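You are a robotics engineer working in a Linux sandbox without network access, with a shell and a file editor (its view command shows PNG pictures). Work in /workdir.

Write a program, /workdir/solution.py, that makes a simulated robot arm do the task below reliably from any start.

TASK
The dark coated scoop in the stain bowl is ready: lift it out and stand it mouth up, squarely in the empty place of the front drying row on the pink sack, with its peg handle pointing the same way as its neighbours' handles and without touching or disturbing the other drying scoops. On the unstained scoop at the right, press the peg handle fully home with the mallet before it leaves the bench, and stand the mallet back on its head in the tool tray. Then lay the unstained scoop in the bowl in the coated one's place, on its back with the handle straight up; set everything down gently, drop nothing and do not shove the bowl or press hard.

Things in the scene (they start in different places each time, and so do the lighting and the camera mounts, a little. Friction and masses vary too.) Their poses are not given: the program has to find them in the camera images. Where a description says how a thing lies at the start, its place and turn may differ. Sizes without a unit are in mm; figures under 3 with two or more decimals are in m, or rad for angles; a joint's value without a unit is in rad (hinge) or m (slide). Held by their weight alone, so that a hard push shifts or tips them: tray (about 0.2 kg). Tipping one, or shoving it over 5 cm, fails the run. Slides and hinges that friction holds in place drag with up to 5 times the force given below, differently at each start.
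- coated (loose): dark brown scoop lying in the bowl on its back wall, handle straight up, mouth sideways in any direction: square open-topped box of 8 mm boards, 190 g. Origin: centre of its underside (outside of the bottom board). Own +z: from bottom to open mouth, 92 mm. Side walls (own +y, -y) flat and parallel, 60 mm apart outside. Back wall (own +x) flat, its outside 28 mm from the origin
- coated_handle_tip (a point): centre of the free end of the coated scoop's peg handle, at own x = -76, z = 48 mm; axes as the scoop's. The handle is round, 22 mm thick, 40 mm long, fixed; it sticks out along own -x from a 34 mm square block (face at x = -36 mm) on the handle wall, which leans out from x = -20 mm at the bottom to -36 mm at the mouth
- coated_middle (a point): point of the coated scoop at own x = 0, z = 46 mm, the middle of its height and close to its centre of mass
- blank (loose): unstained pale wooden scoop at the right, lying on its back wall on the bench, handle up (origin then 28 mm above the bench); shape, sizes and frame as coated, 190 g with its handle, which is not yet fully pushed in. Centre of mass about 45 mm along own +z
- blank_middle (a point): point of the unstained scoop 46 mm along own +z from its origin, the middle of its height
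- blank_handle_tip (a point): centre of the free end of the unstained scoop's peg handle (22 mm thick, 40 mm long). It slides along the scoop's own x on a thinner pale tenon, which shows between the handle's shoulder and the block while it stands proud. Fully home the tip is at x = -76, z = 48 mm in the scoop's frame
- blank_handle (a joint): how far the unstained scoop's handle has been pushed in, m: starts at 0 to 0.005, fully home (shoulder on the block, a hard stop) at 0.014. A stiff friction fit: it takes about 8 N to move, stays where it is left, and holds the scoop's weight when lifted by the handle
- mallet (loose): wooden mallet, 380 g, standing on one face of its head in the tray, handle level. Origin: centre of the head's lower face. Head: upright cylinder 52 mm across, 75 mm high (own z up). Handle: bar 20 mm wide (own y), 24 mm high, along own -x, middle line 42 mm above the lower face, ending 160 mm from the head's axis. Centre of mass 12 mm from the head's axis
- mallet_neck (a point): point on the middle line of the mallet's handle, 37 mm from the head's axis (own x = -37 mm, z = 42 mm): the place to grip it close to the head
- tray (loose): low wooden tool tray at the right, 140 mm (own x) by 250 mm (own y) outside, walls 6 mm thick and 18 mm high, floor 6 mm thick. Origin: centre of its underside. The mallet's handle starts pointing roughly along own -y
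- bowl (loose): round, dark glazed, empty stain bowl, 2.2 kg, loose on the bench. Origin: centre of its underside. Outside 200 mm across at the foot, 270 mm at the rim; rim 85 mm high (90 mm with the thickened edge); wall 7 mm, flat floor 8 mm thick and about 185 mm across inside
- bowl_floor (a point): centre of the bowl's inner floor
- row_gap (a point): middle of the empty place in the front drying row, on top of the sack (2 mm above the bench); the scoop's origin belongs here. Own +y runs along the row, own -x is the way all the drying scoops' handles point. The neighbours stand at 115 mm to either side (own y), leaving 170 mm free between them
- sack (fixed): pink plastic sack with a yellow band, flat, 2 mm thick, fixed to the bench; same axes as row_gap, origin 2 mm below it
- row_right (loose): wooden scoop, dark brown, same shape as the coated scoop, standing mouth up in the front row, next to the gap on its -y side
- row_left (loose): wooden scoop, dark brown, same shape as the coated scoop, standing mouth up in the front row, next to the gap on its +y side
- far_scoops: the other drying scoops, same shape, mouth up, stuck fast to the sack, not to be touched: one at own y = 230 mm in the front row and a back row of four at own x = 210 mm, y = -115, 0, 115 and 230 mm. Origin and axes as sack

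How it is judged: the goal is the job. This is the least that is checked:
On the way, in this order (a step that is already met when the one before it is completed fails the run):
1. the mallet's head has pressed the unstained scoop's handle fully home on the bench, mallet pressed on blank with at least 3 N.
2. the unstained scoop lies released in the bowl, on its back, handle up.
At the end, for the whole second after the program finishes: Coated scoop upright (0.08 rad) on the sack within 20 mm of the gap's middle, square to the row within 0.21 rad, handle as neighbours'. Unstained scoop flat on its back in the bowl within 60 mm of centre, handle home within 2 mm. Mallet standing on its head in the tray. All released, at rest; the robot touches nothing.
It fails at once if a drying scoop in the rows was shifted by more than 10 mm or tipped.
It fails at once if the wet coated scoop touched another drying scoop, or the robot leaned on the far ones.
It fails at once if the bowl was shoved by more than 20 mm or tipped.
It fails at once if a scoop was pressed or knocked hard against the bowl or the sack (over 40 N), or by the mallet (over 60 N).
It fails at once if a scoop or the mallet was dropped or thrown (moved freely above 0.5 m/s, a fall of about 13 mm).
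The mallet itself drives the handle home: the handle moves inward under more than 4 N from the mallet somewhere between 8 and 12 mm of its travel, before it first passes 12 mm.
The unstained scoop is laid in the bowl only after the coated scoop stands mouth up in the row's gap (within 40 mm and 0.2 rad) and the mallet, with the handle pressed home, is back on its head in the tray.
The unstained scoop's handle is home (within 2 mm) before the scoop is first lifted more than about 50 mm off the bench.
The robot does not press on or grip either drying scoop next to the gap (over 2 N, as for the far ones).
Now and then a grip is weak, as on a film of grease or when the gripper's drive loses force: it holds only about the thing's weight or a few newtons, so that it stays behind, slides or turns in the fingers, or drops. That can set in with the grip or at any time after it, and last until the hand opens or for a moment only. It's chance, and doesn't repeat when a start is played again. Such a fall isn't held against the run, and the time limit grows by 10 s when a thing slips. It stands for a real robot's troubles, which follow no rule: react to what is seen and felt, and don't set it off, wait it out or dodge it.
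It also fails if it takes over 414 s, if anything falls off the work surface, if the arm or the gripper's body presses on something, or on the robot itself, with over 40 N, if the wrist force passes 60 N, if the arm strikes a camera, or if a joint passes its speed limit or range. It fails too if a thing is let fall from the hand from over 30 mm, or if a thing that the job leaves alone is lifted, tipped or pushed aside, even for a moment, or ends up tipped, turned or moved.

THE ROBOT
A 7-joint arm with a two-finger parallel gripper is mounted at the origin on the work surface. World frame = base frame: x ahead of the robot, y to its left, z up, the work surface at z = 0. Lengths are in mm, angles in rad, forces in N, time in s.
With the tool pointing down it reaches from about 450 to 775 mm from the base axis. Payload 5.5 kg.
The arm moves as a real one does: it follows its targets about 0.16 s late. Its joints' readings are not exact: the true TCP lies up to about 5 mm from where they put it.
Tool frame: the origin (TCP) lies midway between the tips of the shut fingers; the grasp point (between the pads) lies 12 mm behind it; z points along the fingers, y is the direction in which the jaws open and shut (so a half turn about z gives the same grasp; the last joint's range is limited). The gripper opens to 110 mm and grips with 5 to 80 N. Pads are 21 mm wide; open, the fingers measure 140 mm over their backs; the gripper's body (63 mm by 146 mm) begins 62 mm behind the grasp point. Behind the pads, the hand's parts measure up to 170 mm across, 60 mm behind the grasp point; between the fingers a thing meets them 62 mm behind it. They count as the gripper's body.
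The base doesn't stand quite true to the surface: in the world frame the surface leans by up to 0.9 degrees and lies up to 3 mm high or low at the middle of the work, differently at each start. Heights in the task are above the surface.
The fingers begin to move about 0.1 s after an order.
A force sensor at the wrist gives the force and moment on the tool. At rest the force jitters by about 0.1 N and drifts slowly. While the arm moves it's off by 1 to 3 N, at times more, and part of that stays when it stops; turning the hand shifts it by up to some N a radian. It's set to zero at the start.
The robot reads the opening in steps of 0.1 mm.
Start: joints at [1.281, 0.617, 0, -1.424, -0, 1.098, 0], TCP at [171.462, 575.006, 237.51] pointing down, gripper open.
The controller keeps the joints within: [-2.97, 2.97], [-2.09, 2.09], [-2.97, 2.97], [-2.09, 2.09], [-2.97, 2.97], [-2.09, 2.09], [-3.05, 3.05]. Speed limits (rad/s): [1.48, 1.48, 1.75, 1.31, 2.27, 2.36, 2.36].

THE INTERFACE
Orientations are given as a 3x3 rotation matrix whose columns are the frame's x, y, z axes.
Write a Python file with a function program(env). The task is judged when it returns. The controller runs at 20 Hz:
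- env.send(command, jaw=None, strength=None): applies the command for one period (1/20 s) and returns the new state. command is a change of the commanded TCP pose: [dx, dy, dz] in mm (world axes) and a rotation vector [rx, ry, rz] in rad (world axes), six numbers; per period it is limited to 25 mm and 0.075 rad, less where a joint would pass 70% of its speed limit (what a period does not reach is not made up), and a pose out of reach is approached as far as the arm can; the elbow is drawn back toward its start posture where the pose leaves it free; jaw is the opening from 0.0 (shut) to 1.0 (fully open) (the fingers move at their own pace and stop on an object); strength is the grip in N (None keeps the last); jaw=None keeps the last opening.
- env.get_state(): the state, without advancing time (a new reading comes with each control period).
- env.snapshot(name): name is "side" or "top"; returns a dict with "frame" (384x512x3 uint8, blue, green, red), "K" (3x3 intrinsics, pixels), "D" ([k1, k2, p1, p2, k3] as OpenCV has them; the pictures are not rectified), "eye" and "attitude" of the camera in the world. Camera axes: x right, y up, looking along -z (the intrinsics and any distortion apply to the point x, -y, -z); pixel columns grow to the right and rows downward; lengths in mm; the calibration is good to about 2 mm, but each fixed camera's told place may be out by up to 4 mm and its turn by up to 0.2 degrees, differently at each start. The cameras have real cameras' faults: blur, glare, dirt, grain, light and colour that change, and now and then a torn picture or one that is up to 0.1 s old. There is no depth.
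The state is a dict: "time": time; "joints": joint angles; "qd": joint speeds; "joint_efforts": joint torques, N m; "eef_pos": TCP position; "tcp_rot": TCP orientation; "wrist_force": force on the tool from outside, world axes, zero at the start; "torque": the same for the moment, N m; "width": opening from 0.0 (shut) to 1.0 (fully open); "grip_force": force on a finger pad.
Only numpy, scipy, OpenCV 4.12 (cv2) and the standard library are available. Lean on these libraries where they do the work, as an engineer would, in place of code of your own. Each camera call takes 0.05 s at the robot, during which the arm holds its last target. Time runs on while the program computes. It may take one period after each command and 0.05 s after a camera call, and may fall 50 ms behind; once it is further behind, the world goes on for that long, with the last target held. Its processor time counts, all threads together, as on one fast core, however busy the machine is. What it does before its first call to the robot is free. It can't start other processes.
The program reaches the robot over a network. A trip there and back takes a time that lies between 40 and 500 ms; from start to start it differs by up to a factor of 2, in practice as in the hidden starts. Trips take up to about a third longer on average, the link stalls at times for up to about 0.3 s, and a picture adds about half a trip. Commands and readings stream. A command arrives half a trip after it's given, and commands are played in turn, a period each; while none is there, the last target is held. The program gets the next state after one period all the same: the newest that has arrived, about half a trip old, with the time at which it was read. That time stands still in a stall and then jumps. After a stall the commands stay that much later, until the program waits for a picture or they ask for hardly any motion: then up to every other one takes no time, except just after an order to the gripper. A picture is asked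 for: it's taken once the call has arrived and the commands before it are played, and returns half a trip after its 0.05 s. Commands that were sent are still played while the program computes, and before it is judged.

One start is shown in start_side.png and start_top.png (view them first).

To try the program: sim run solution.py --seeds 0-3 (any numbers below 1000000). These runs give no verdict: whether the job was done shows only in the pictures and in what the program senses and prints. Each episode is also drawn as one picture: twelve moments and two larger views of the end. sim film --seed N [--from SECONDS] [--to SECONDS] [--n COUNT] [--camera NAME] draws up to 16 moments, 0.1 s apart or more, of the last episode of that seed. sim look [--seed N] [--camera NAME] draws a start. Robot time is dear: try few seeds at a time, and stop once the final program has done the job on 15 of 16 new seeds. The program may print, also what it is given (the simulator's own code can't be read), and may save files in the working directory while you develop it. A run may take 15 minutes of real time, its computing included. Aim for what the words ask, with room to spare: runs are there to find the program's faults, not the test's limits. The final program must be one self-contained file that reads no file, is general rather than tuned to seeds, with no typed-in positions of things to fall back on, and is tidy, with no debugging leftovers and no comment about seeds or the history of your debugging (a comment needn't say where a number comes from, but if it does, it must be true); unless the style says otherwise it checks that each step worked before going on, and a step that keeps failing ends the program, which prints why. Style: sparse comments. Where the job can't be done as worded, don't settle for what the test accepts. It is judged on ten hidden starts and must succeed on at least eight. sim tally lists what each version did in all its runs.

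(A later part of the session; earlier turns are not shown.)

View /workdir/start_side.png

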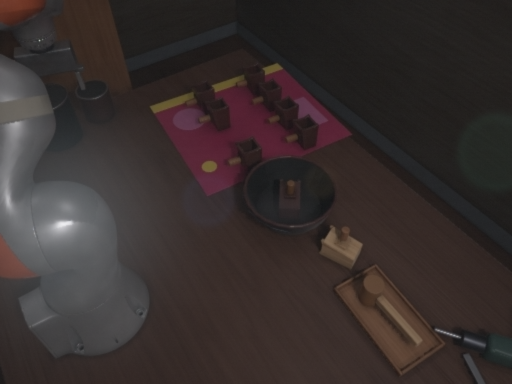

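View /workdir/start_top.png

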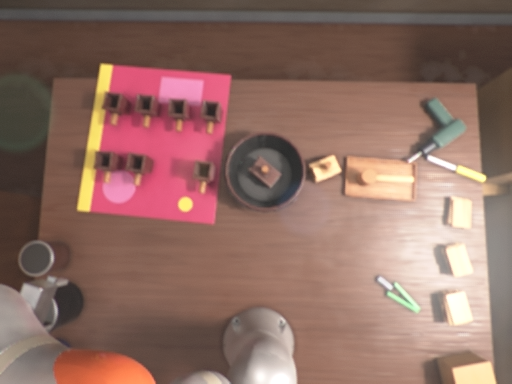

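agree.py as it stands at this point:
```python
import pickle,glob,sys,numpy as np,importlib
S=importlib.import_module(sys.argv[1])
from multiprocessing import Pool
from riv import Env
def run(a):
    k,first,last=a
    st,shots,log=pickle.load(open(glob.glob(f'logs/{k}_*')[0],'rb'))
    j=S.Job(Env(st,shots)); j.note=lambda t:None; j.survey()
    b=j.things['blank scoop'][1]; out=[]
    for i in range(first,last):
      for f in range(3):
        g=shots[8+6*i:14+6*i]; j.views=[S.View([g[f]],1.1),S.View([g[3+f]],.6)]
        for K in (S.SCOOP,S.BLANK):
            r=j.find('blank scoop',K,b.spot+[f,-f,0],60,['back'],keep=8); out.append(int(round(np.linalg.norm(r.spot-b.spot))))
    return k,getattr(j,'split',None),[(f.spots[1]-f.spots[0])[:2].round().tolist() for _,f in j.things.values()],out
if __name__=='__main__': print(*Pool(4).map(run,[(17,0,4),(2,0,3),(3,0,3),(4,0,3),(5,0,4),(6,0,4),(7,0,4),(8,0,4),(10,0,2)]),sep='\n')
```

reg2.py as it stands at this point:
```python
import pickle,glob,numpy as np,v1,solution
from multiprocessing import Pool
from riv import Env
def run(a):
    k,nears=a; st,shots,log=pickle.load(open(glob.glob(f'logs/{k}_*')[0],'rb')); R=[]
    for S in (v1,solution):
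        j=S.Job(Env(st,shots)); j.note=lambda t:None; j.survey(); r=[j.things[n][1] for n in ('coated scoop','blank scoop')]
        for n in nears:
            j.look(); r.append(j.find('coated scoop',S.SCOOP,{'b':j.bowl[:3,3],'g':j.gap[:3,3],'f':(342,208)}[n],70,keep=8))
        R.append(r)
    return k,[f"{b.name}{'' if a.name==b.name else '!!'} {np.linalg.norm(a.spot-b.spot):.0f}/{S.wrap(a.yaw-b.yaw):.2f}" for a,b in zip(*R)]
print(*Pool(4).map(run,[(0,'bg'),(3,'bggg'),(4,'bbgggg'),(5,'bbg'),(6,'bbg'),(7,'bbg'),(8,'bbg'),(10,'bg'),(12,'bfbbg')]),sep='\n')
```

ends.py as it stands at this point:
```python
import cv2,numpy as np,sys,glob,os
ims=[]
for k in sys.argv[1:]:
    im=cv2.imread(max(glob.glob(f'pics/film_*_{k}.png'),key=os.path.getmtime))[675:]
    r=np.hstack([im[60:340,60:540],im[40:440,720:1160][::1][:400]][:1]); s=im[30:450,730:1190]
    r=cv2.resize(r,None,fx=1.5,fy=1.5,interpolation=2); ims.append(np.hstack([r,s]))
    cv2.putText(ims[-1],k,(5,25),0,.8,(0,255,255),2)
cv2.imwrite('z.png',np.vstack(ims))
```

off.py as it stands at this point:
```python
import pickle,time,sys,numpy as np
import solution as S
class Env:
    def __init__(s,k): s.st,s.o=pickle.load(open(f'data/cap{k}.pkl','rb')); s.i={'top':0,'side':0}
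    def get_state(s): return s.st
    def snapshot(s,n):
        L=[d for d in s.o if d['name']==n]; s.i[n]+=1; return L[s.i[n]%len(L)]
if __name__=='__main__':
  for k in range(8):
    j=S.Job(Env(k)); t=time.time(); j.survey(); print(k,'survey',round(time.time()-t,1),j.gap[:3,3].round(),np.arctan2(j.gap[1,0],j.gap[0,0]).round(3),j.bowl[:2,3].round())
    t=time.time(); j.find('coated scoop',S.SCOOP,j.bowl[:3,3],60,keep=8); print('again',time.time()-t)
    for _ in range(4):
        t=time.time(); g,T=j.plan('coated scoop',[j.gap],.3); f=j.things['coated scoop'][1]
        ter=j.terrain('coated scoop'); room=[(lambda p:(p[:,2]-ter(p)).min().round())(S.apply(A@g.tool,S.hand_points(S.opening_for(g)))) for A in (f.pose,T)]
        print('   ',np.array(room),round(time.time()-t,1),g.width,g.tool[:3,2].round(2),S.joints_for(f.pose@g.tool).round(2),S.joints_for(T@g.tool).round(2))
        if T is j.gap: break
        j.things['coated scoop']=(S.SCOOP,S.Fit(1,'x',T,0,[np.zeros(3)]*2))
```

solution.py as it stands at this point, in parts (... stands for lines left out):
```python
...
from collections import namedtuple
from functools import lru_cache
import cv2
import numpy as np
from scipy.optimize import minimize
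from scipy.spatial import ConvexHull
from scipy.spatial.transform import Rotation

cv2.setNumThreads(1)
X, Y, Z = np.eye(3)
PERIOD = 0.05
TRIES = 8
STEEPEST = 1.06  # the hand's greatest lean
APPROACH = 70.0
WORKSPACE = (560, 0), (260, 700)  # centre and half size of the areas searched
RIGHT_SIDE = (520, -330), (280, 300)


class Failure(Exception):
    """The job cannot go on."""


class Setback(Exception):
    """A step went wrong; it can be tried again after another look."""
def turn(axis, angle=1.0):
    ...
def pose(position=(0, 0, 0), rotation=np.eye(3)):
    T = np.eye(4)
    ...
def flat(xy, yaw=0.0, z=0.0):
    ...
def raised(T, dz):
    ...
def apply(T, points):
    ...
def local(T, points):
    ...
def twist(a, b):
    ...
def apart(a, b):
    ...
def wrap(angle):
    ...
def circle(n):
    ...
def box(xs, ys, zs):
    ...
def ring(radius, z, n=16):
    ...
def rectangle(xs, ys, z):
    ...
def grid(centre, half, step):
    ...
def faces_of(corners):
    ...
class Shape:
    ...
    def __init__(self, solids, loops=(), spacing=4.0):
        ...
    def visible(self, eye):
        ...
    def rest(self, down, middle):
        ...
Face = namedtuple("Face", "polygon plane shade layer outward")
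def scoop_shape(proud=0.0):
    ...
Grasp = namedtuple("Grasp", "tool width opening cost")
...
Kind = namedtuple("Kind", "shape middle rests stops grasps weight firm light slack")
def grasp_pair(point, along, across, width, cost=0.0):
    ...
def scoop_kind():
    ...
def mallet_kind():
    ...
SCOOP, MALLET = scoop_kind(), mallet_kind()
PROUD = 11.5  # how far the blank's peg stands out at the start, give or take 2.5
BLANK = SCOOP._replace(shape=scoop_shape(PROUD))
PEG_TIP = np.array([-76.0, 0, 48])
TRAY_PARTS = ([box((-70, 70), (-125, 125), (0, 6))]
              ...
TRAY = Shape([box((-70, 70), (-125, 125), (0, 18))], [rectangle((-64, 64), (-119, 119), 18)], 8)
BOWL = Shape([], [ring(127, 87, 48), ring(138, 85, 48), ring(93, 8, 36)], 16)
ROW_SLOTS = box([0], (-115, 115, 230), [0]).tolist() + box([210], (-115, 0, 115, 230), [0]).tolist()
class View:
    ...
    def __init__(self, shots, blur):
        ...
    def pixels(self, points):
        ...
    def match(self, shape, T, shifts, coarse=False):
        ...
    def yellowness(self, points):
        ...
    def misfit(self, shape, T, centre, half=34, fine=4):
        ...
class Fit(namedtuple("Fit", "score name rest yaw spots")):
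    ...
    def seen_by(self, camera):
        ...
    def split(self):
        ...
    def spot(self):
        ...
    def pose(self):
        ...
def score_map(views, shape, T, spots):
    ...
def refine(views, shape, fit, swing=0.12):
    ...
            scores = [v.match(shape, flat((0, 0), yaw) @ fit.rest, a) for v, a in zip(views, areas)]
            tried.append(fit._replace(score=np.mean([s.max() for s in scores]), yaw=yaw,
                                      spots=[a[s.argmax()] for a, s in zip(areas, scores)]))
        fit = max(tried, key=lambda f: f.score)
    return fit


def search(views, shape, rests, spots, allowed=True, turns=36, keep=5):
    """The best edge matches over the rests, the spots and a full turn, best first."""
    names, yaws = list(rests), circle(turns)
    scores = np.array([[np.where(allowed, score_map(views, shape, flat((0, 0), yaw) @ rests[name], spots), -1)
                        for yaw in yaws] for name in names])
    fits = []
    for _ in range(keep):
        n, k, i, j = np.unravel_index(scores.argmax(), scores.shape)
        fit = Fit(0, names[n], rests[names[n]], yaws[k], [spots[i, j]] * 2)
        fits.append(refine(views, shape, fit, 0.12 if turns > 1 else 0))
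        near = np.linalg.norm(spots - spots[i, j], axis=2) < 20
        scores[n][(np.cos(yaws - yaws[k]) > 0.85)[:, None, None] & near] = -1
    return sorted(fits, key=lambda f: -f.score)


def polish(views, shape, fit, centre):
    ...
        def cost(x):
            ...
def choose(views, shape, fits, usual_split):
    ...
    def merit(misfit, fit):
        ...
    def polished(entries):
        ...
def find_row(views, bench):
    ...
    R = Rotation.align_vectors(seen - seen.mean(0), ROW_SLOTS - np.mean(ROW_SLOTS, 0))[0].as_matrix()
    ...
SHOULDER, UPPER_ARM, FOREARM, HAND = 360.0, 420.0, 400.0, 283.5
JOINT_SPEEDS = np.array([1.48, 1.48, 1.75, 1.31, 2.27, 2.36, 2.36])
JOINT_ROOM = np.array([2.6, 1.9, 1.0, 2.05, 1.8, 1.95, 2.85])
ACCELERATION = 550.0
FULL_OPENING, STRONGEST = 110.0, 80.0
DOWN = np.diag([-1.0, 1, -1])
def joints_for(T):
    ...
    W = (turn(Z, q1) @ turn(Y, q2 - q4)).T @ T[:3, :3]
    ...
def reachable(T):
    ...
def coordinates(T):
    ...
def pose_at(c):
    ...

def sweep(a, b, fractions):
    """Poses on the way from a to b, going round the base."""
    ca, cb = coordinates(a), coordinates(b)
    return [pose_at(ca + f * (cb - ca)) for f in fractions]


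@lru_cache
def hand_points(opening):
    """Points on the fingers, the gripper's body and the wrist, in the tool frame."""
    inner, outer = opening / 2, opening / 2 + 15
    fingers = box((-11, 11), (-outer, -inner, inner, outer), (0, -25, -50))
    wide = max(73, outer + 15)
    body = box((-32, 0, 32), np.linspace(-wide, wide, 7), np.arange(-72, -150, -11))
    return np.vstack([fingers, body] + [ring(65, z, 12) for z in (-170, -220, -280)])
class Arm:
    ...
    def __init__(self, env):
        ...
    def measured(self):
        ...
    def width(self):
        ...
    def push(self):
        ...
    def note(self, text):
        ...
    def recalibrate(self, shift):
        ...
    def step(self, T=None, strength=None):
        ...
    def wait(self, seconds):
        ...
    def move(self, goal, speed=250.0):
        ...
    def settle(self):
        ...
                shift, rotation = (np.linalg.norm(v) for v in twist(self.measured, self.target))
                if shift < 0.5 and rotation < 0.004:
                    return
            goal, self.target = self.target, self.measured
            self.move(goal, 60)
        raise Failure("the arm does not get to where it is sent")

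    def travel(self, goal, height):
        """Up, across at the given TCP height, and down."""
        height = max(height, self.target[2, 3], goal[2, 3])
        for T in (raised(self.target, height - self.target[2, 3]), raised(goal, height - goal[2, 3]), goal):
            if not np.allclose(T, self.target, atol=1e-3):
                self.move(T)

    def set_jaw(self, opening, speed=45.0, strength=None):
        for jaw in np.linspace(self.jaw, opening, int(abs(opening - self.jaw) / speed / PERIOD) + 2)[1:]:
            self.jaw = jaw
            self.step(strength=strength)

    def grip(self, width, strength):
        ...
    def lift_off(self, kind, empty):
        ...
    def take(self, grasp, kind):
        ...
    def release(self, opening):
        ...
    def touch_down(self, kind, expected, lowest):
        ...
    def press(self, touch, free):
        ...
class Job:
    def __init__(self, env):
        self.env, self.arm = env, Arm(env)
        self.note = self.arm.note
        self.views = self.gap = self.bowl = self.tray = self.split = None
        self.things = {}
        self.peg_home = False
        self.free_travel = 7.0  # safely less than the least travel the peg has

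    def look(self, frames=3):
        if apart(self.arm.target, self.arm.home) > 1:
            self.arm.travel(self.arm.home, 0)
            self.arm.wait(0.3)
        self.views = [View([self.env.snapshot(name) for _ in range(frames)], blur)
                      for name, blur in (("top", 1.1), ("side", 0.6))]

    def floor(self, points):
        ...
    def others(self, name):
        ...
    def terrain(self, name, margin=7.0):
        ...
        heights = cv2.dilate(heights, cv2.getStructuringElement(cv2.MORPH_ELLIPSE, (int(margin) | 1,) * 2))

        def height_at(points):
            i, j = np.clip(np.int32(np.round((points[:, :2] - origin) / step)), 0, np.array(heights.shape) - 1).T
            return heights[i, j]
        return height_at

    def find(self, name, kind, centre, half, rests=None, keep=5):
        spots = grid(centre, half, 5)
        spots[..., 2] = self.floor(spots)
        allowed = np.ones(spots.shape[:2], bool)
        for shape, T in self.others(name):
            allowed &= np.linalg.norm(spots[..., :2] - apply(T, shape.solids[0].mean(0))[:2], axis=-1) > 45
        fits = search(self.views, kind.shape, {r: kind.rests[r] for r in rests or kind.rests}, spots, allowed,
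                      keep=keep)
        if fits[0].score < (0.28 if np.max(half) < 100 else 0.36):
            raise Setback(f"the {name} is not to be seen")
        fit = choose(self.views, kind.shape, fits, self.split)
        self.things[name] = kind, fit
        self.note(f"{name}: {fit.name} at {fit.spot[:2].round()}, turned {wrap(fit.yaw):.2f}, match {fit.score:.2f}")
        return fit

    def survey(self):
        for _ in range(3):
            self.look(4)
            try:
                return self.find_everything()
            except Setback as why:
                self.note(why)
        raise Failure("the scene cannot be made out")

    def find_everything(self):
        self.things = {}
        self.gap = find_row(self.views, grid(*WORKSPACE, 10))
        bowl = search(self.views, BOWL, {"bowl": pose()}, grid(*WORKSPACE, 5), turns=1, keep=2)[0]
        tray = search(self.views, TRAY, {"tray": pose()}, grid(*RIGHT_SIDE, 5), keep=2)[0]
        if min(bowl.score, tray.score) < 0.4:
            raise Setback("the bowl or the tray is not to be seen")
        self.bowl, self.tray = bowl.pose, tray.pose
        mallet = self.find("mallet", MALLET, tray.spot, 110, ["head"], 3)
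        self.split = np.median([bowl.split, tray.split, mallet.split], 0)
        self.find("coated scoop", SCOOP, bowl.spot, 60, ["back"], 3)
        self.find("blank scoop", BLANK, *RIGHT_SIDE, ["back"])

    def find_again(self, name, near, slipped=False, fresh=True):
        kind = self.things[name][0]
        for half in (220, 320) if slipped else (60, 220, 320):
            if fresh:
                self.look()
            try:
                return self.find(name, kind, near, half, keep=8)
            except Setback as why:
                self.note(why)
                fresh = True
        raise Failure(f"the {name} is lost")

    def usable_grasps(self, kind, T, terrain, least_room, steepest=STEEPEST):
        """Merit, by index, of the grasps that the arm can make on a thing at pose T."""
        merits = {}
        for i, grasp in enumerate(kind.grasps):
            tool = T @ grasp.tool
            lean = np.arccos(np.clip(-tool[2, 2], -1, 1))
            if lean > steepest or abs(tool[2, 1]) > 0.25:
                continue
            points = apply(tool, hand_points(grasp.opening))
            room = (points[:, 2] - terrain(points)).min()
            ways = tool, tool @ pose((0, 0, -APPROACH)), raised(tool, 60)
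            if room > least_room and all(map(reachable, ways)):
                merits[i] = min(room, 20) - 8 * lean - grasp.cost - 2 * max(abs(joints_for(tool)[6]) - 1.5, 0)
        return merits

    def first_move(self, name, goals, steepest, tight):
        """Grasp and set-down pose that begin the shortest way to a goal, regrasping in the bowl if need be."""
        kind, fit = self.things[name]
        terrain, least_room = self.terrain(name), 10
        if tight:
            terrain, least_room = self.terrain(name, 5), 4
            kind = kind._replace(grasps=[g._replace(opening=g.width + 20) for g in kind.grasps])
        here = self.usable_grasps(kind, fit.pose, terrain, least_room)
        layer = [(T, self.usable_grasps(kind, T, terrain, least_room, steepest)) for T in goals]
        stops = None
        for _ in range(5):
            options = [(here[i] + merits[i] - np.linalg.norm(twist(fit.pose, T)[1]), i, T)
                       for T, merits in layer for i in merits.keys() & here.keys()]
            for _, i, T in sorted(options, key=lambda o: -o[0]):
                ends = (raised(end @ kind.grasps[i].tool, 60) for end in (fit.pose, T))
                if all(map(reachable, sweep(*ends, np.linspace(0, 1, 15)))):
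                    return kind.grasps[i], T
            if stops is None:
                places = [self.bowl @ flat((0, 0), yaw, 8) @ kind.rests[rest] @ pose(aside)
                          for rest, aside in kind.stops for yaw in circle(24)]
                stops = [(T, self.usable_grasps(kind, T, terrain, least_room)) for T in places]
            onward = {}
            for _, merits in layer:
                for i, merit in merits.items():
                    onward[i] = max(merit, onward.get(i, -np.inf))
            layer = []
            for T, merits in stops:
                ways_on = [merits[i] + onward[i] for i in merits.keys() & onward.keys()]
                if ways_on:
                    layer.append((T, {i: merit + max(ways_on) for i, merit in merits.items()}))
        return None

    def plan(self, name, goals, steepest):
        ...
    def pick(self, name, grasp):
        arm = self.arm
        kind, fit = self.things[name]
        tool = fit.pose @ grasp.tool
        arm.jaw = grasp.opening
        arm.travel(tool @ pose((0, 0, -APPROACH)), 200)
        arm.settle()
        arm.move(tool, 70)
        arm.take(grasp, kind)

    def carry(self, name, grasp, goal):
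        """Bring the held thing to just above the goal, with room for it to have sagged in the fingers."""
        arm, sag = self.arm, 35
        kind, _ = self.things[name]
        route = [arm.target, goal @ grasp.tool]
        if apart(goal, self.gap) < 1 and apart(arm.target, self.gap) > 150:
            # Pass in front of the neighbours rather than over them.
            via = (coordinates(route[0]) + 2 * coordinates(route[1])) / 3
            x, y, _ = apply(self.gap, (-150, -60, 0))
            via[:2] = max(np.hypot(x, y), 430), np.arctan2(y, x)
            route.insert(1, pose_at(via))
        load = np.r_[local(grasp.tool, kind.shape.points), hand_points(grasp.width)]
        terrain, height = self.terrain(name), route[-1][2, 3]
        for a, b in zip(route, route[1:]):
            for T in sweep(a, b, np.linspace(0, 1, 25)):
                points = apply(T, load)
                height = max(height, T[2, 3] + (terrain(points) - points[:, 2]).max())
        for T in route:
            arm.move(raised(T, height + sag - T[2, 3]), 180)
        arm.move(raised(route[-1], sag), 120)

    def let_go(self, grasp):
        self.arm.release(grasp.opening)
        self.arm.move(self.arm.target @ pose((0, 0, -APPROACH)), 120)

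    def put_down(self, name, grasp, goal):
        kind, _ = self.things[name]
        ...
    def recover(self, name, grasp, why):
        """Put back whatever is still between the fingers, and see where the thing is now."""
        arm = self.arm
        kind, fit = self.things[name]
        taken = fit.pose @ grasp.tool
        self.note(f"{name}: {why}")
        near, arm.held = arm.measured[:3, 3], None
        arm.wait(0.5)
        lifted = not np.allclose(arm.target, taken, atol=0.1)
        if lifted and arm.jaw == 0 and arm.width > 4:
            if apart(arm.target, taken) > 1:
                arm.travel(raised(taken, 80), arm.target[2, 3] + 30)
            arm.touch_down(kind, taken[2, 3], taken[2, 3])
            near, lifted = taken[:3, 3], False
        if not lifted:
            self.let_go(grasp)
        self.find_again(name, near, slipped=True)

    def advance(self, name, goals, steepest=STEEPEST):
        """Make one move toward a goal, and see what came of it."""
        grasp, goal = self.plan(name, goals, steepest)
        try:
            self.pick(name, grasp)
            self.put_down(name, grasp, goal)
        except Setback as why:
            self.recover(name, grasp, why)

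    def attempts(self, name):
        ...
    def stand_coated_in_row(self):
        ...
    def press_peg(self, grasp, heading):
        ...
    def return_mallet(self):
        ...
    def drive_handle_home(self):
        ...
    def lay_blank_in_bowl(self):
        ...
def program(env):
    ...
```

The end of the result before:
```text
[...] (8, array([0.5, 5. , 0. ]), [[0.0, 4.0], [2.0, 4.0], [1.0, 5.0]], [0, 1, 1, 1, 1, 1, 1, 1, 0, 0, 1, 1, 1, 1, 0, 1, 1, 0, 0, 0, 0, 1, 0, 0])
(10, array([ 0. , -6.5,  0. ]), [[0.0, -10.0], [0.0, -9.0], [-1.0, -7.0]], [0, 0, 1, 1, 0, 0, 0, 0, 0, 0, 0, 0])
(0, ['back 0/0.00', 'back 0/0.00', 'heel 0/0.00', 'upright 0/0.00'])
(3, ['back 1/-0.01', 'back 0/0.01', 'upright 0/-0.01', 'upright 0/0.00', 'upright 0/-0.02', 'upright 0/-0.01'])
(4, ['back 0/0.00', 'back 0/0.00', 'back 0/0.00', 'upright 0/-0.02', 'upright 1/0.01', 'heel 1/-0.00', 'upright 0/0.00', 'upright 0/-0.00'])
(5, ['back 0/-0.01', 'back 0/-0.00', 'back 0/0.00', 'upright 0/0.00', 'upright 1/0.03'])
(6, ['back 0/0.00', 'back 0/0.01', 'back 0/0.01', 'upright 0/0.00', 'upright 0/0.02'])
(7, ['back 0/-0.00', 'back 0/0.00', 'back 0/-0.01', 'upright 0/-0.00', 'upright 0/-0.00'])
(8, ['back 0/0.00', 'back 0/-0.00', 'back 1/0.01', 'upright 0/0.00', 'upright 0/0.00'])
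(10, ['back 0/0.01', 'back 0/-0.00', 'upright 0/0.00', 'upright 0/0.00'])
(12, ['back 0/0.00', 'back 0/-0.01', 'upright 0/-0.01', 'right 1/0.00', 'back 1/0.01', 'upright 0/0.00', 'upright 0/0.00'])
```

```bash
cd /workdir; python3 - <<'E'
s=open('solution.py').read()
a="        self.split = np.median([bowl.split, tray.split, mallet.split], 0)\n"
assert a in s
s=s.replace(a,"        # Only part of the cameras' disagreement carries over from one place to another.\n        self.split = 0.6 * np.median([bowl.split, tray.split, mallet.split], 0)\n")
open('solution.py','w').write(s)
E
OMP_NUM_THREADS=1 python3 agree.py solution | sed 's/array.*\]\], //'; OMP_NUM_THREADS=1 python3 reg2.py; sim run solution.py --seeds 200-203; python3 ends.py 200 201 202 203
```

View /workdir/z.png

```text
(17, [2, 2, 1, 2, 1, 0, 1, 1, 1, 0, 1, 1, 1, 1, 0, 1, 1, 1, 1, 2, 0, 0, 1, 1])
(2, [1, 0, 1, 0, 0, 0, 0, 0, 1, 0, 1, 0, 0, 0, 0, 0, 0, 0])
(3, [0, 0, 0, 0, 1, 0, 0, 0, 1, 0, 0, 0, 0, 0, 1, 0, 0, 0])
(4, [1, 1, 0, 1, 1, 1, 0, 0, 0, 1, 0, 0, 0, 1, 0, 0, 0, 0])
(5, [0, 0, 1, 0, 0, 0, 0, 0, 0, 0, 1, 0, 0, 0, 0, 0, 0, 0, 1, 1, 0, 0, 0, 0])
(6, [0, 0, 0, 1, 0, 1, 0, 0, 0, 1, 1, 1, 0, 0, 0, 1, 0, 0, 0, 0, 0, 0, 0, 0])
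(7, [2, 0, 0, 1, 1, 0, 1, 0, 0, 0, 1, 0, 0, 1, 3, 3, 3, 3, 0, 0, 0, 1, 0, 0])
(8, [1, 1, 0, 1, 1, 1, 1, 1, 0, 1, 0, 1, 0, 0, 1, 1, 1, 0, 0, 0, 0, 0, 0, 0])
(10, [0, 0, 1, 1, 0, 0, 1, 0, 0, 0, 0, 1])
(0, ['back 0/0.00', 'back 0/-0.00', 'heel 0/-0.01', 'upright 0/0.00'])
(3, ['back 0/-0.01', 'back 0/0.01', 'upright 0/-0.01', 'upright 0/0.00', 'upright 0/0.00', 'upright 0/-0.01'])
(4, ['back 0/0.00', 'back 0/0.00', 'back 0/0.00', 'upright 0/-0.02', 'upright 0/0.04', 'heel 1/-0.01', 'upright 0/0.00', 'upright 0/0.00'])
(5, ['back 0/0.00', 'back 0/-0.00', 'back 0/0.01', 'upright 0/0.01', 'upright 1/0.01'])
(6, ['back 1/0.00', 'back 0/0.01', 'back 0/0.01', 'upright 0/0.00', 'upright 0/-0.01'])
(7, ['back 0/-0.00', 'back 0/0.00', 'back 0/0.00', 'upright 0/-0.01', 'upright 0/-0.01'])
(8, ['back 0/-0.00', 'back 1/-0.00', 'back 1/0.01', 'upright 0/0.00', 'upright 0/0.01'])
(10, ['back 0/0.01', 'back 1/-0.00', 'upright 1/0.00', 'upright 0/0.00'])
(12, ['back 0/0.00', 'back 0/-0.00', 'upright 0/0.00', 'right 0/-0.00', 'back 2/0.01', 'upright 0/0.01', 'upright 0/-0.00'])
seed 200: ran (219.45 s, 9.88 s of it while the program computed)
  peaks (forces smoothed over 0.04 s; joint_speed as a share of its limit): {'wrist_N': 24.13, 'joint_speed': 0.58}
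  printed:
       9.0 s  mallet: head at [ 617. -280.], turned 1.43, match 0.98
       9.5 s  coated scoop: back at [570. -52.], turned 1.42, match 0.79
      11.2 s  blank scoop: back at [ 387. -191.], turned 1.34, match 0.80
      52.9 s  coated scoop: upright at [582. -24.], turned 1.32, match 0.62
      95.7 s  coated scoop: upright at [570. 355.], turned -0.09, match 0.53
      95.7 s  the coated scoop stands 6 mm from the gap's middle
     142.5 s  peg pressed 11.4 mm, up to 27 N: home
     174.7 s  mallet: head at [ 620. -281.], turned 1.41, match 0.97
     175.5 s  blank scoop: back at [ 387. -191.], turned 1.33, match 0.80
     217.9 s  blank scoop: back at [572. -51.], turned 1.57, match 0.79
     217.9 s  the blank scoop lies 1 mm from the bowl's centre
     217.9 s  done
seed 201: ran (218.99 s, 9.86 s of it while the program computed)
  peaks (forces smoothed over 0.04 s; joint_speed as a share of its limit): {'wrist_N': 23.12, 'joint_speed': 0.51}
  printed:
       8.8 s  mallet: head at [ 597. -266.], turned 1.47, match 0.93
       9.3 s  coated scoop: back at [529. -20.], turned 2.11, match 0.75
      11.0 s  blank scoop: back at [ 435. -234.], turned 0.19, match 0.75
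      55.1 s  coated scoop: upright at [542.  15.], turned 1.31, match 0.64
      95.1 s  coated scoop: upright at [595. 357.], turned 0.03, match 0.55
      95.1 s  the coated scoop stands 11 mm from the gap's middle
     143.7 s  peg pressed 12.6 mm, up to 27 N: home
     174.9 s  mallet: head at [ 599. -266.], turned 1.45, match 0.94
     175.9 s  blank scoop: back at [ 435. -233.], turned 0.19, match 0.76
     217.4 s  blank scoop: back at [533. -17.], turned -0.00, match 0.86
     217.4 s  the blank scoop lies 4 mm from the bowl's centre
     217.4 s  done
seed 202: ran (211.36 s, 9.39 s of it while the program computed)
  peaks (forces smoothed over 0.04 s; joint_speed as a share of its limit): {'wrist_N': 22.44, 'joint_speed': 0.55}
  printed:
       6.2 s  mallet: head at [ 560. -303.], turned 1.05, match 0.75
       6.5 s  coated scoop: back at [562.  -3.], turned -1.82, match 0.48
       8.2 s  blank scoop: back at [ 362. -262.], turned -2.96, match 0.61
      49.4 s  coated scoop: upright at [565. -29.], turned -1.57, match 0.51
      88.3 s  coated scoop: upright at [550. 409.], turned 0.01, match 0.40
      88.3 s  the coated scoop stands 10 mm from the gap's middle
     139.4 s  peg pressed 14.1 mm, up to 24 N: home
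     168.3 s  mallet: head at [ 562. -305.], turned 1.04, match 0.71
     169.3 s  blank scoop: back at [ 363. -261.], turned -2.97, match 0.58
     209.9 s  blank scoop: back at [564.   2.], turned 3.14, match 0.58
     209.9 s  the blank scoop lies 3 mm from the bowl's centre
     209.9 s  done
seed 203: ran (259.52 s, 9.75 s of it while the program computed)
  peaks (forces smoothed over 0.04 s; joint_speed as a share of its limit): {'wrist_N': 21.88, 'joint_speed': 0.49}
  printed:
       8.6 s  mallet: head at [ 541. -325.], turned -3.12, match 0.92
       8.9 s  coated scoop: back at [598.   3.], turned 2.54, match 0.69
      10.5 s  blank scoop: back at [ 427. -170.], turned -2.95, match 0.65
      55.7 s  coated scoop: upright at [600.  39.], turned 1.58, match 0.64
      98.0 s  coated scoop: upright at [574. 350.], turned -0.07, match 0.53
     132.7 s  coated scoop: upright at [585. 342.], turned -0.08, match 0.52
     132.7 s  the coated scoop stands 3 mm from the gap's middle
     182.1 s  peg pressed 12.8 mm, up to 25 N: home
     214.2 s  mallet: head at [ 542. -329.], turned -3.10, match 0.92
     215.3 s  blank scoop: back at [ 428. -170.], turned -2.95, match 0.64
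     257.9 s  blank scoop: back at [600.   7.], turned -2.62, match 0.67
     257.9 s  the blank scoop lies 3 mm from the bowl's centre
     257.9 s  done
seed 200 drawn, picture: /workdir/pics/film_44_200.png
seed 201 drawn, picture: /workdir/pics/film_44_201.png
seed 202 drawn, picture: /workdir/pics/film_44_202.png
seed 203 drawn, picture: /workdir/pics/film_44_203.png
4 run
```

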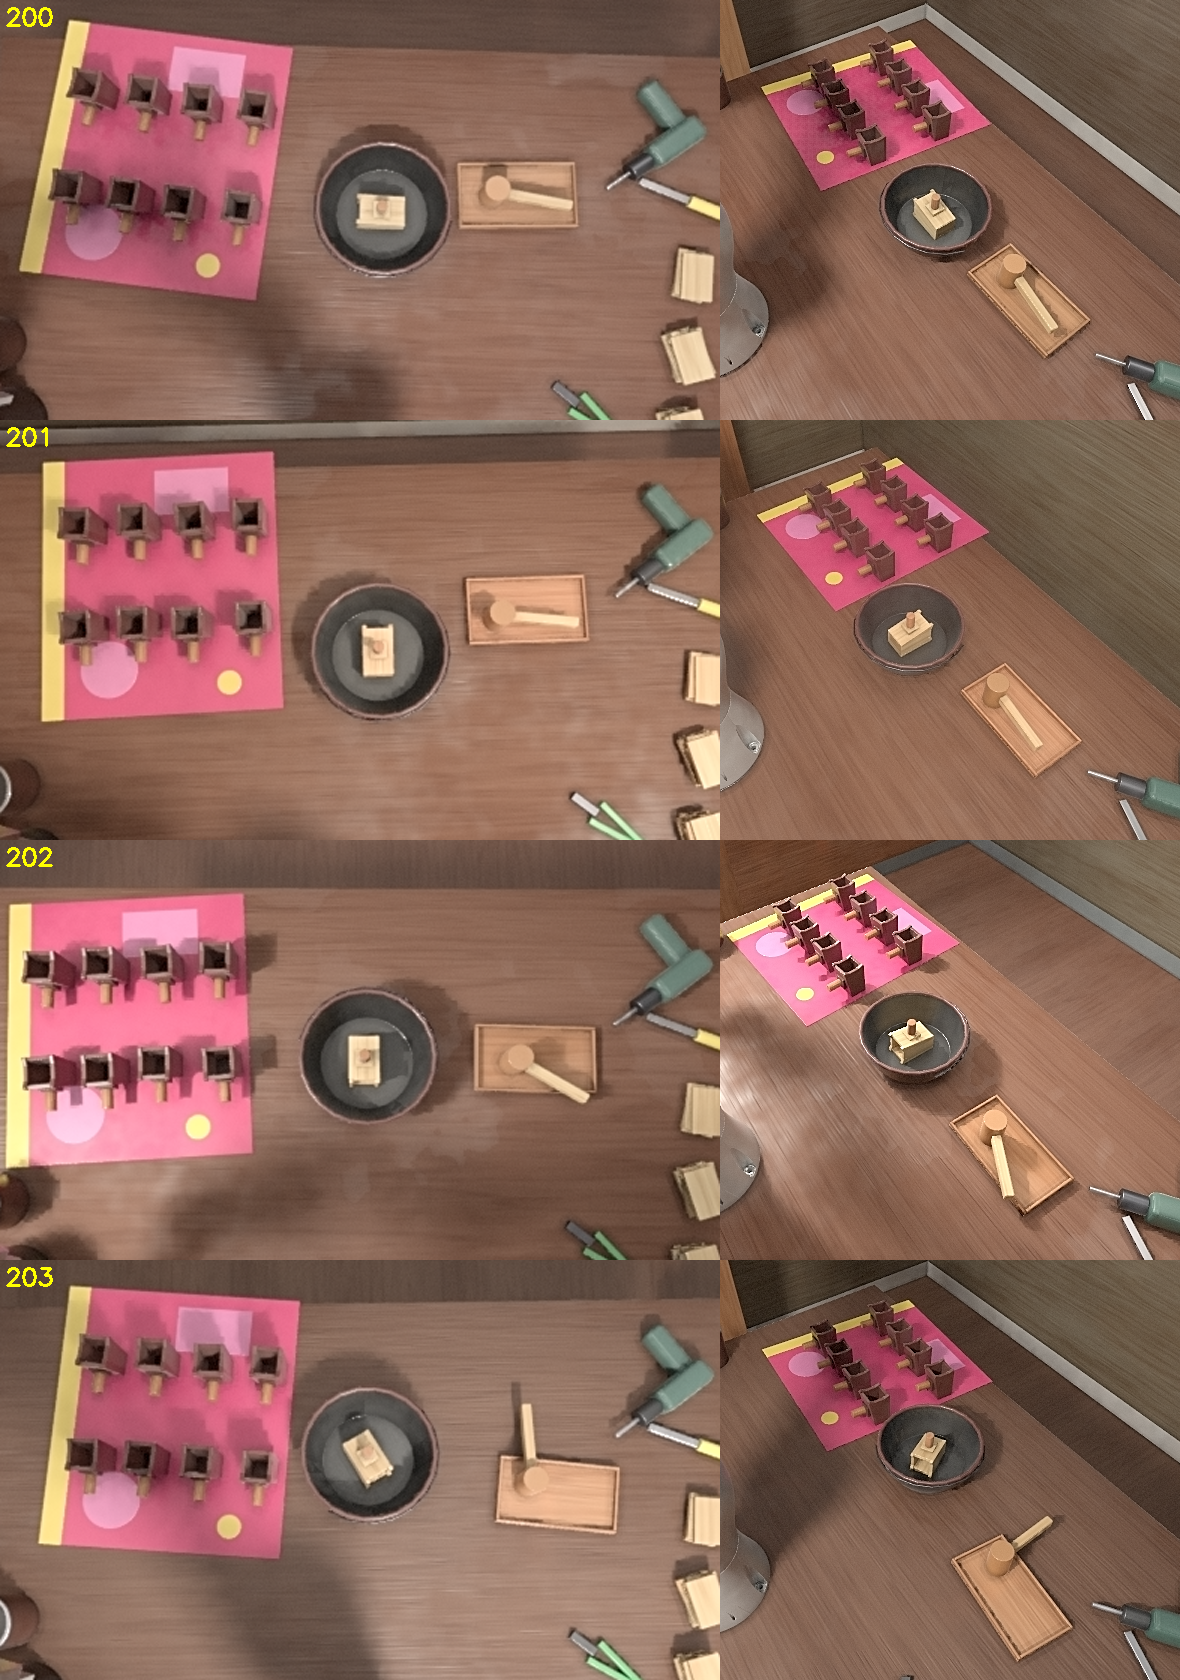

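```bash
cd /workdir; sim run solution.py --seeds 204-207; python3 ends.py 204 205 206 207
```

View /workdir/z.png

```text
seed 204: ran (260.57 s, 84.28 s of it while the program computed)
  peaks (forces smoothed over 0.04 s; joint_speed as a share of its limit): {'wrist_N': 16.31, 'joint_speed': 0.35}
  printed:
       7.8 s  mallet: head at [ 590. -367.], turned 1.57, match 0.91
       8.2 s  coated scoop: back at [646.  36.], turned -0.49, match 0.60
      10.0 s  blank scoop: back at [ 489. -168.], turned -1.85, match 0.67
      47.6 s  coated scoop: back at [638.  53.], turned -0.79, match 0.54
      48.2 s  coated scoop: the way is out of reach
      57.7 s  the coated scoop is not to be seen
      73.7 s  coated scoop: mouth at [412. 239.], turned 1.53, match 0.39
      83.0 s  coated scoop: the fingers closed to 0.4 mm, not 60 mm
      99.5 s  coated scoop: left at [637.  54.], turned -2.34, match 0.51
     111.6 s  coated scoop: the fingers closed to 59.6 mm, not 53 mm
     130.1 s  coated scoop: back at [638.  52.], turned -0.77, match 0.55
     130.9 s  coated scoop: the way is out of reach
     141.2 s  the coated scoop is not to be seen
     158.8 s  coated scoop: mouth at [413. 239.], turned 1.52, match 0.40
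     168.3 s  coated scoop: the fingers closed to 0.4 mm, not 60 mm
     188.7 s  coated scoop: back at [638.  52.], turned -0.77, match 0.57
     226.5 s  coated scoop: back at [638.  52.], turned -0.78, match 0.54
     227.0 s  coated scoop: the way is out of reach
     238.3 s  the coated scoop is not to be seen
     259.0 s  the coated scoop is not to be seen
     259.0 s  stopped: the coated scoop is lost
seed 205: ran (222.1 s, 10.94 s of it while the program computed)
  peaks (forces smoothed over 0.04 s; joint_speed as a share of its limit): {'wrist_N': 23.57, 'joint_speed': 0.51}
  printed:
       7.0 s  mallet: head at [ 572. -378.], turned 1.21, match 0.81
       7.6 s  coated scoop: back at [587. -93.], turned 0.63, match 0.76
       9.9 s  blank scoop: back at [ 356. -341.], turned -1.59, match 0.69
      27.8 s  the hold is weak, gripping anew
      59.7 s  coated scoop: upright at [604. -59.], turned 1.33, match 0.65
     100.9 s  coated scoop: upright at [585. 337.], turned -0.10, match 0.53
     100.9 s  the coated scoop stands 12 mm from the gap's middle
     144.5 s  peg pressed 10.4 mm, up to 24 N: home
     175.6 s  mallet: head at [ 575. -379.], turned 1.18, match 0.79
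     176.9 s  blank scoop: back at [ 357. -341.], turned -1.59, match 0.70
     220.6 s  blank scoop: back at [593. -92.], turned -1.55, match 0.64
     220.6 s  the blank scoop lies 1 mm from the bowl's centre
     220.6 s  done
seed 206: ran (211.0 s, 10.32 s of it while the program computed)
  peaks (forces smoothed over 0.04 s; joint_speed as a share of its limit): {'wrist_N': 21.45, 'joint_speed': 0.47}
  printed:
       7.6 s  mallet: head at [ 581. -331.], turned 1.55, match 0.93
       8.1 s  coated scoop: back at [527. -37.], turned -0.41, match 0.78
       9.8 s  blank scoop: back at [ 441. -233.], turned 0.81, match 0.78
      50.6 s  coated scoop: upright at [536. -63.], turned -1.29, match 0.64
      91.1 s  coated scoop: upright at [588. 336.], turned -0.06, match 0.50
      91.1 s  the coated scoop stands 4 mm from the gap's middle
     138.2 s  peg pressed 12.0 mm, up to 24 N: home
     167.9 s  mallet: head at [ 582. -331.], turned 1.54, match 0.91
     169.1 s  blank scoop: back at [ 441. -233.], turned 0.81, match 0.79
     209.5 s  blank scoop: back at [527. -34.], turned 1.07, match 0.81
     209.5 s  the blank scoop lies 2 mm from the bowl's centre
     209.5 s  done
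seed 207: ran (228.41 s, 10.82 s of it while the program computed)
  peaks (forces smoothed over 0.04 s; joint_speed as a share of its limit): {'wrist_N': 23.56, 'joint_speed': 0.46}
  printed:
       9.1 s  mallet: head at [ 525. -413.], turned 1.56, match 0.74
       9.4 s  coated scoop: back at [648. -99.], turned -1.31, match 0.44
      11.7 s  blank scoop: back at [ 447. -231.], turned 1.96, match 0.50
      24.8 s  the hold is weak, gripping anew
      58.4 s  coated scoop: upright at [ 657. -129.], turned -1.58, match 0.43
     102.0 s  coated scoop: upright at [523. 295.], turned 0.01, match 0.42
     102.0 s  the coated scoop stands 8 mm from the gap's middle
     148.4 s  peg pressed 11.6 mm, up to 24 N: home
     181.1 s  mallet: head at [ 528. -413.], turned 1.54, match 0.69
     182.3 s  blank scoop: back at [ 447. -232.], turned 1.96, match 0.47
     226.8 s  blank scoop: back at [651. -98.], turned 2.07, match 0.55
     226.8 s  the blank scoop lies 4 mm from the bowl's centre
     226.8 s  done
seed 204 drawn, picture: /workdir/pics/film_48_204.png
seed 205 drawn, picture: /workdir/pics/film_48_205.png
seed 206 drawn, picture: /workdir/pics/film_48_206.png
seed 207 drawn, picture: /workdir/pics/film_48_207.png
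4 run
```

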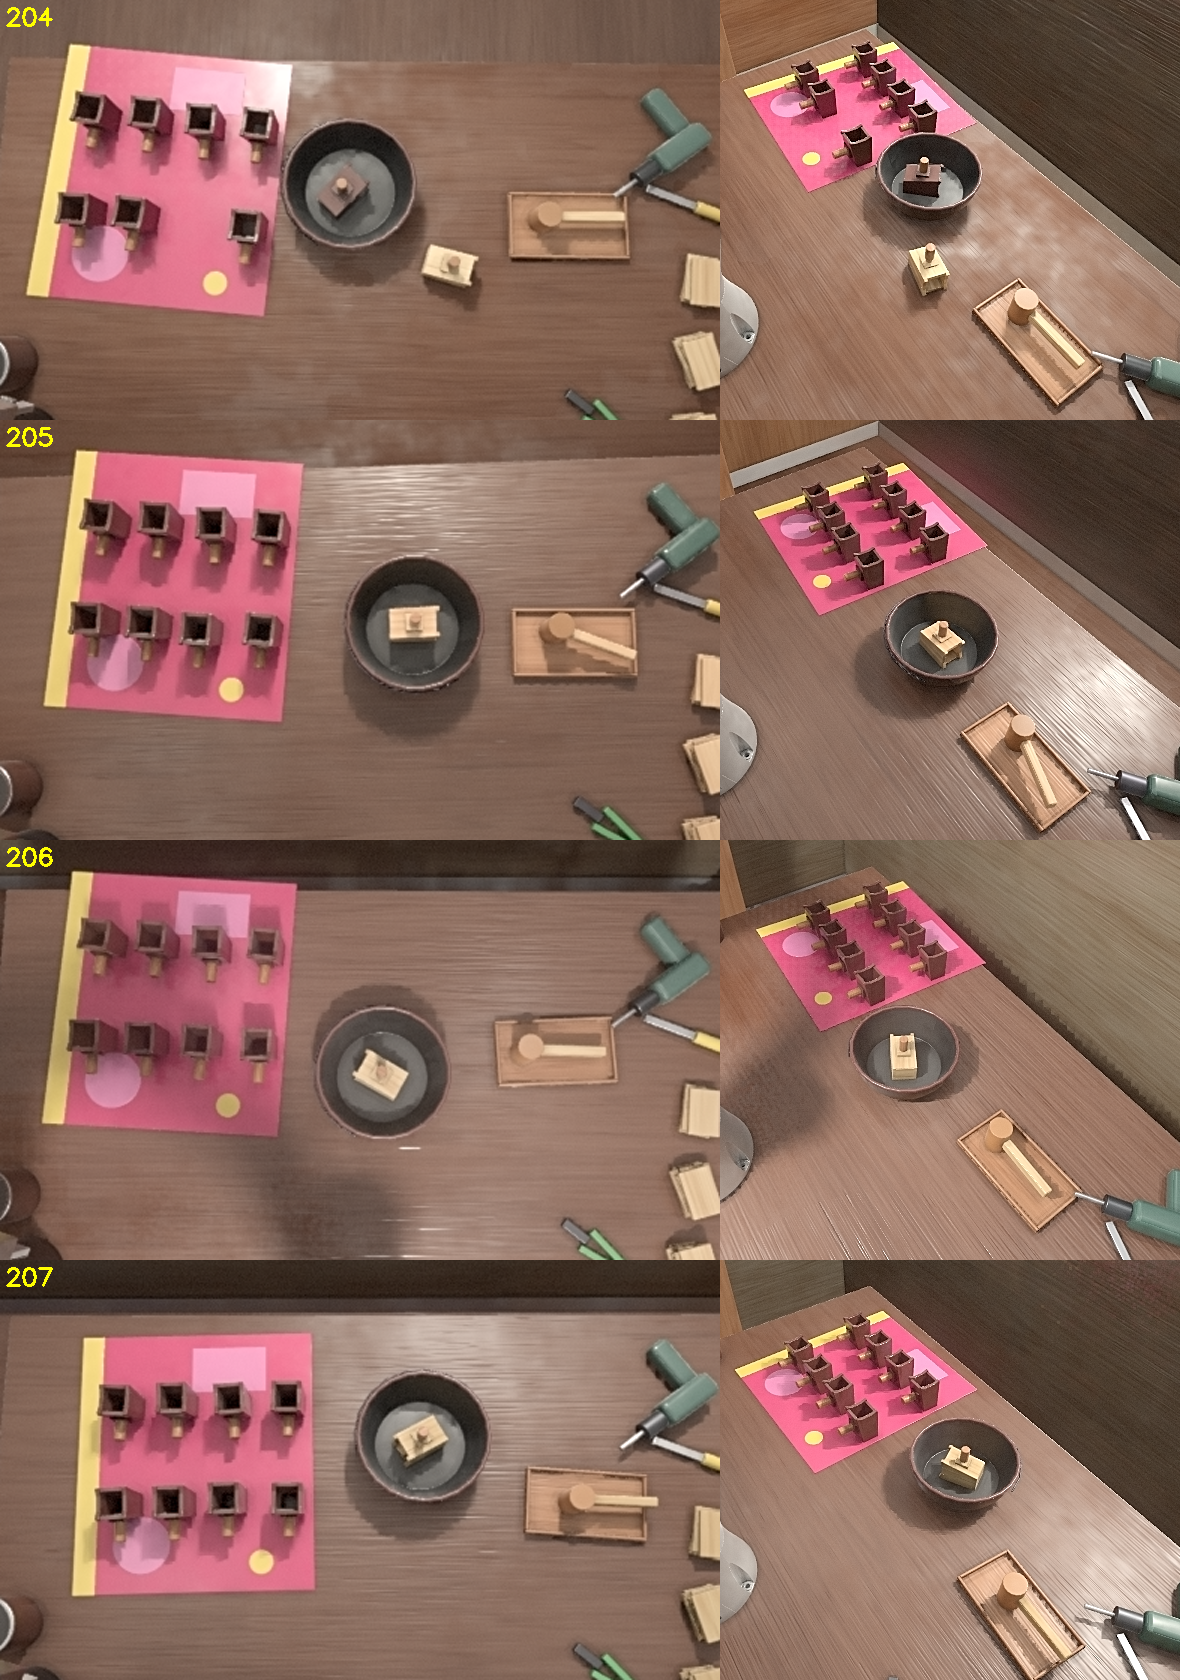

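```bash
cd /workdir; cp solution.py v2.py; python3 - <<'E'
s=open('solution.py').read()
def rep(a,b):
    global s
    assert s.count(a)==1,(s.count(a),a); s=s.replace(a,b)
def between(a,b,new):
    global s
    i=s.index(a); j=s.index(b,i); s=s[:i]+new+s[j:]
between("    def travel(self","    def set_jaw",'''    def follow(self, route, speed=250.0):
        for T in route:
            if not np.allclose(T, self.target, atol=1e-3):
                self.move(T, speed)

''')
rep('''@lru_cache
def hand_points''','''def arch(stations, height):
    """The route up from the first pose, across at the given TCP height, and down to the last."""
    return [stations[0], *(raised(T, height - T[2, 3]) for T in stations), stations[-1]]


def passable(route):
    return all(reachable(T) for a, b in zip(route, route[1:]) for T in sweep(a, b, np.linspace(0, 1, 13)))


def backed_off(tool):
    return tool @ pose((0, 0, -APPROACH))


@lru_cache
def hand_points''')
rep('''            self.arm.travel(self.arm.home, 0)
''','''            self.arm.follow(self.way_in(self.arm.target)[::-1])
''')
rep('''    def look(self''','''    def way_in(self, T):
        """The route from the parking pose, where the arm hides nothing, to a pose over the bench."""
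        return [self.arm.home, raised(T, max(CRUISE - T[2, 3], 0)), T]

    def look(self''')
rep("APPROACH = 70.0\n","APPROACH = 70.0\nCRUISE = 200.0  # TCP height at which the empty hand clears everything\nSAG = 35.0  # room left under a held thing, which may have slid in the fingers\n")
rep("ways = tool, tool @ pose((0, 0, -APPROACH)), raised(tool, 60)","ways = tool, raised(tool, 60), *self.way_in(backed_off(tool))[1:]")
rep('''                ends = (raised(end @ kind.grasps[i].tool, 60) for end in (fit.pose, T))
                if all(map(reachable, sweep(*ends, np.linspace(0, 1, 15)))):
                    return kind.grasps[i], T
''','''                grasp = kind.grasps[i]
                ends = fit.pose @ grasp.tool, T @ grasp.tool
                if (all(passable(self.way_in(backed_off(end))) for end in ends)
                        and passable(self.carry_route(kind, grasp, *ends, terrain))):
                    return grasp, T
''')
rep("        arm.travel(tool @ pose((0, 0, -APPROACH)), 200)\n","        arm.follow(self.way_in(backed_off(tool)))\n")
between("    def carry(self","    def let_go",'''    def carry_route(self, kind, grasp, start, end, terrain):
        """The way for the loaded hand from start to just above end, clear of everything between."""
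        stations = [start, raised(end, SAG)]
        if apart(end, self.gap) < 30 and apart(start, self.gap) > 150:
            # Pass in front of the neighbours rather than over them.
            via = (coordinates(start) + 2 * coordinates(end)) / 3
            x, y, _ = apply(self.gap, (-150, -60, 0))
            via[:2] = max(np.hypot(x, y), 450), np.arctan2(y, x)
            stations.insert(1, pose_at(via))
        load = np.r_[local(grasp.tool, kind.shape.points), hand_points(grasp.width)]
        height = end[2, 3]
        for a, b in zip(stations, stations[1:]):
            for T in sweep(a, b, np.linspace(0, 1, 25)):
                points = apply(T, load)
                height = max(height, T[2, 3] + (terrain(points) - points[:, 2]).max())
        return arch(stations, height + SAG)

    def carry(self, name, grasp, goal):
        route = self.carry_route(self.things[name][0], grasp, self.arm.target, goal @ grasp.tool, self.terrain(name))
        self.arm.follow(route, 180)

''')
rep("self.arm.move(self.arm.target @ pose((0, 0, -APPROACH)), 120)","self.arm.move(backed_off(self.arm.target), 120)")
between("        near, arm.held = arm.measured","    def advance",'''        last, arm.held = arm.measured[:3, 3], None
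        arm.wait(0.5)
        lifted = not np.allclose(arm.target, taken, atol=0.1)
        gripping = arm.jaw == 0
        if lifted and gripping and arm.width > 4:
            if apart(arm.target, taken) > 1:
                arm.follow(arch([arm.target, raised(taken, 80)], max(arm.target[2, 3], taken[2, 3] + 80)))
            arm.touch_down(kind, taken[2, 3], taken[2, 3])
            lifted = False
        if not lifted:
            self.let_go(grasp)
        dropped = lifted and gripping
        self.find_again(name, last if dropped else fit.spot, wide=dropped)

''')
between("    def find(self","    def survey",'''    def find(self, name, kind, centre, half, rests=None, least=0.28):
        spots = grid(centre, half, 5)
        spots[..., 2] = self.floor(spots)
        allowed = np.ones(spots.shape[:2], bool)
        for shape, T in self.others(name):
            allowed &= np.linalg.norm(spots[..., :2] - apply(T, shape.solids[0].mean(0))[:2], axis=-1) > 45
        fits = search(self.views, kind.shape, {r: kind.rests[r] for r in rests or kind.rests}, spots, allowed)
        if fits[0].score < least:
            raise Setback(f"the {name} is not to be seen")
        if np.max(half) > NEARBY:
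            # A wide search tells where the thing is; how it lies takes a close one.
            return self.find(name, kind, fits[0].spot, NEARBY, rests)
        fit = choose(self.views, kind.shape, fits, self.split)
        self.things[name] = kind, fit
        self.note(f"{name}: {fit.name} at {fit.spot[:2].round()}, turned {wrap(fit.yaw):.2f}, match {fit.score:.2f}")
        return fit

''')
rep("turns=36, keep=5","turns=36, keep=8")
rep('110, ["head"], 3)','110, ["head"])');rep('60, ["back"], 3)','NEARBY, ["back"])')
rep("RIGHT_SIDE = (520","NEARBY = 60\nRIGHT_SIDE = (520")
s=s.replace("NEARBY = 60\nRIGHT_SIDE = (520, -330), (280, 300)\n","RIGHT_SIDE = (520, -330), (280, 300)\nNEARBY = 60\n")
between("    def find_again","    def usable_grasps",'''    def find_again(self, name, near, wide=False, fresh=True):
        """Search ever wider areas, wary at first of a poorer match than the thing gave before."""
        kind, before = self.things[name]
        searches = [(NEARBY, 0.55 * before.score), (220, 0.7 * before.score), (320, 0.3)]
        for half, least in searches[1:] if wide else searches:
            if fresh:
                self.look()
            try:
                return self.find(name, kind, near, half, least=least)
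            except Setback as why:
                self.note(why)
                fresh = True
        raise Failure(f"the {name} is lost")

''')
open('solution.py','w').write(s)
E
cat > mc2.py <<'E'
import numpy as np,time,sys,solution as S
from off import Env
from multiprocessing import Pool
class Fake:
    def __init__(s): s.st=dict(Env(0).st); s.bad=0; s.q=None; s.n=0; s.low=1e9
    def get_state(s): return s.st
    def send(s,c,jaw=None,strength=None):
        s.st=dict(s.st,eef_pos=s.st['eef_pos']+c[:3],tcp_rot=S.turn(c[3:])@s.st['tcp_rot']); s.n+=1
        T=S.pose(s.st['eef_pos'],s.st['tcp_rot']); q=S.joints_for(T)
        if q is None or abs(q[3])>2.075 or abs(q[6])>2.95 or abs(q[4])>2.2 or (s.q is not None and (abs(q-s.q)*20/S.JOINT_SPEEDS).max()>.69): s.bad+=1
        s.q=q
        if jaw and jaw>0 and s.st['eef_pos'][2]>150:
            p=S.apply(T,S.hand_points(92)); s.low=min(s.low,p[:,2].min())
        return s.st
def fit(K,r,p,yaw): return K,S.Fit(1,r,K.rests[r],yaw,[np.array(p,float)]*2)
def run(k):
    r=np.random.default_rng(k); U=r.uniform; e=Fake(); j=S.Job(e); j.note=lambda t:None
    while 1:
        j.gap=S.flat((U(440,610),U(220,430)),U(-.25,.25),2); b=np.array([U(420,690),U(-140,60),0]); j.bowl=S.flat(b)
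        j.tray=S.flat((U(500,700),U(-470,-220)),U(-.15,.15)); bl=np.array([U(340,560),U(-400,-150),0]); m=S.apply(j.tray,(U(-15,15),U(40,70),6))
        if (np.linalg.norm(S.apply(j.gap,S.ROW_SLOTS)-b,axis=1).min()>185 and np.linalg.norm(bl-b)>190 and np.hypot(*bl[:2])>430 and np.hypot(*m[:2])<760
            and (abs(S.local(j.tray,bl)[:2])>(115,170)).any() and np.linalg.norm(np.maximum(abs(S.local(j.tray,b)[:2])-(70,125),0))>135): break
    j.things={'coated scoop':fit(S.SCOOP,'back',b+(U(-8,8),U(-8,8),8),U(0,6.3)),'mallet':fit(S.MALLET,'head',m,1.57+r.normal()*.7),'blank scoop':fit(S.BLANK,'back',bl,U(0,6.3))}
    A=j.arm; A.take=lambda g,k:A.move(S.raised(A.target,7.5))
    def td(kind,ex,lo): A.move(S.raised(A.target,ex-A.target[2,3])); return ex
    A.touch_down=td; A.press=lambda t,f:(A.move(S.raised(A.target,-11)) or 11,True); A.lift_off=lambda *a:A.move(S.raised(A.target,7.5)) or True
    pd=j.put_down; N=[]; ev=[]
    def put(name,g,goal): j.goal=goal; N.append(name[0]); pd(name,g,goal)
    j.put_down=put
    def fa(name,near,wide=False,fresh=True):
        if not fresh: return
        A.follow(j.way_in(A.target)[::-1]); K=j.things[name][0]
        for rn,R in K.rests.items():
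            T=j.goal@np.linalg.inv(R)
            if T[2,2]>.999: j.things[name]=fit(K,rn,T[:3,3]+(r.normal()*2.5,r.normal()*2.5,0),np.arctan2(T[1,0],T[0,0])+r.normal()*.02)
        return j.things[name][1]
    j.find_again=fa
    def rec(n,g,why): raise S.Failure('SETBACK '+str(why))
    j.recover=rec
    try: j.stand_coated_in_row(); j.drive_handle_home(); j.lay_blank_in_bowl(); o='ok'
    except (S.Failure,S.Setback) as w: o=f'{w} {k} {b.round()} {j.gap[:2,3].round()} {bl.round()} {m.round()}'
    return o,''.join(N),e.bad,round(e.low)
from collections import Counter
R=Pool(4).map(run,range(240)); print(*Counter((o,n,bad>0) for o,n,bad,_ in R).most_common(),sep='\n'); print([(i,x[2]) for i,x in enumerate(R) if x[2]],min(x[3] for x in R))
E
time OMP_NUM_THREADS=1 python3 mc2.py
```

```text
(('ok', 'cccmb', False), 135)
(('ok', 'ccmb', False), 101)
(('ok', 'ccccmb', False), 3)
(('ok', 'cccccmb', False), 1)
[] 145

real	3m9.324s
user	11m32.970s
sys	0m20.498s
```

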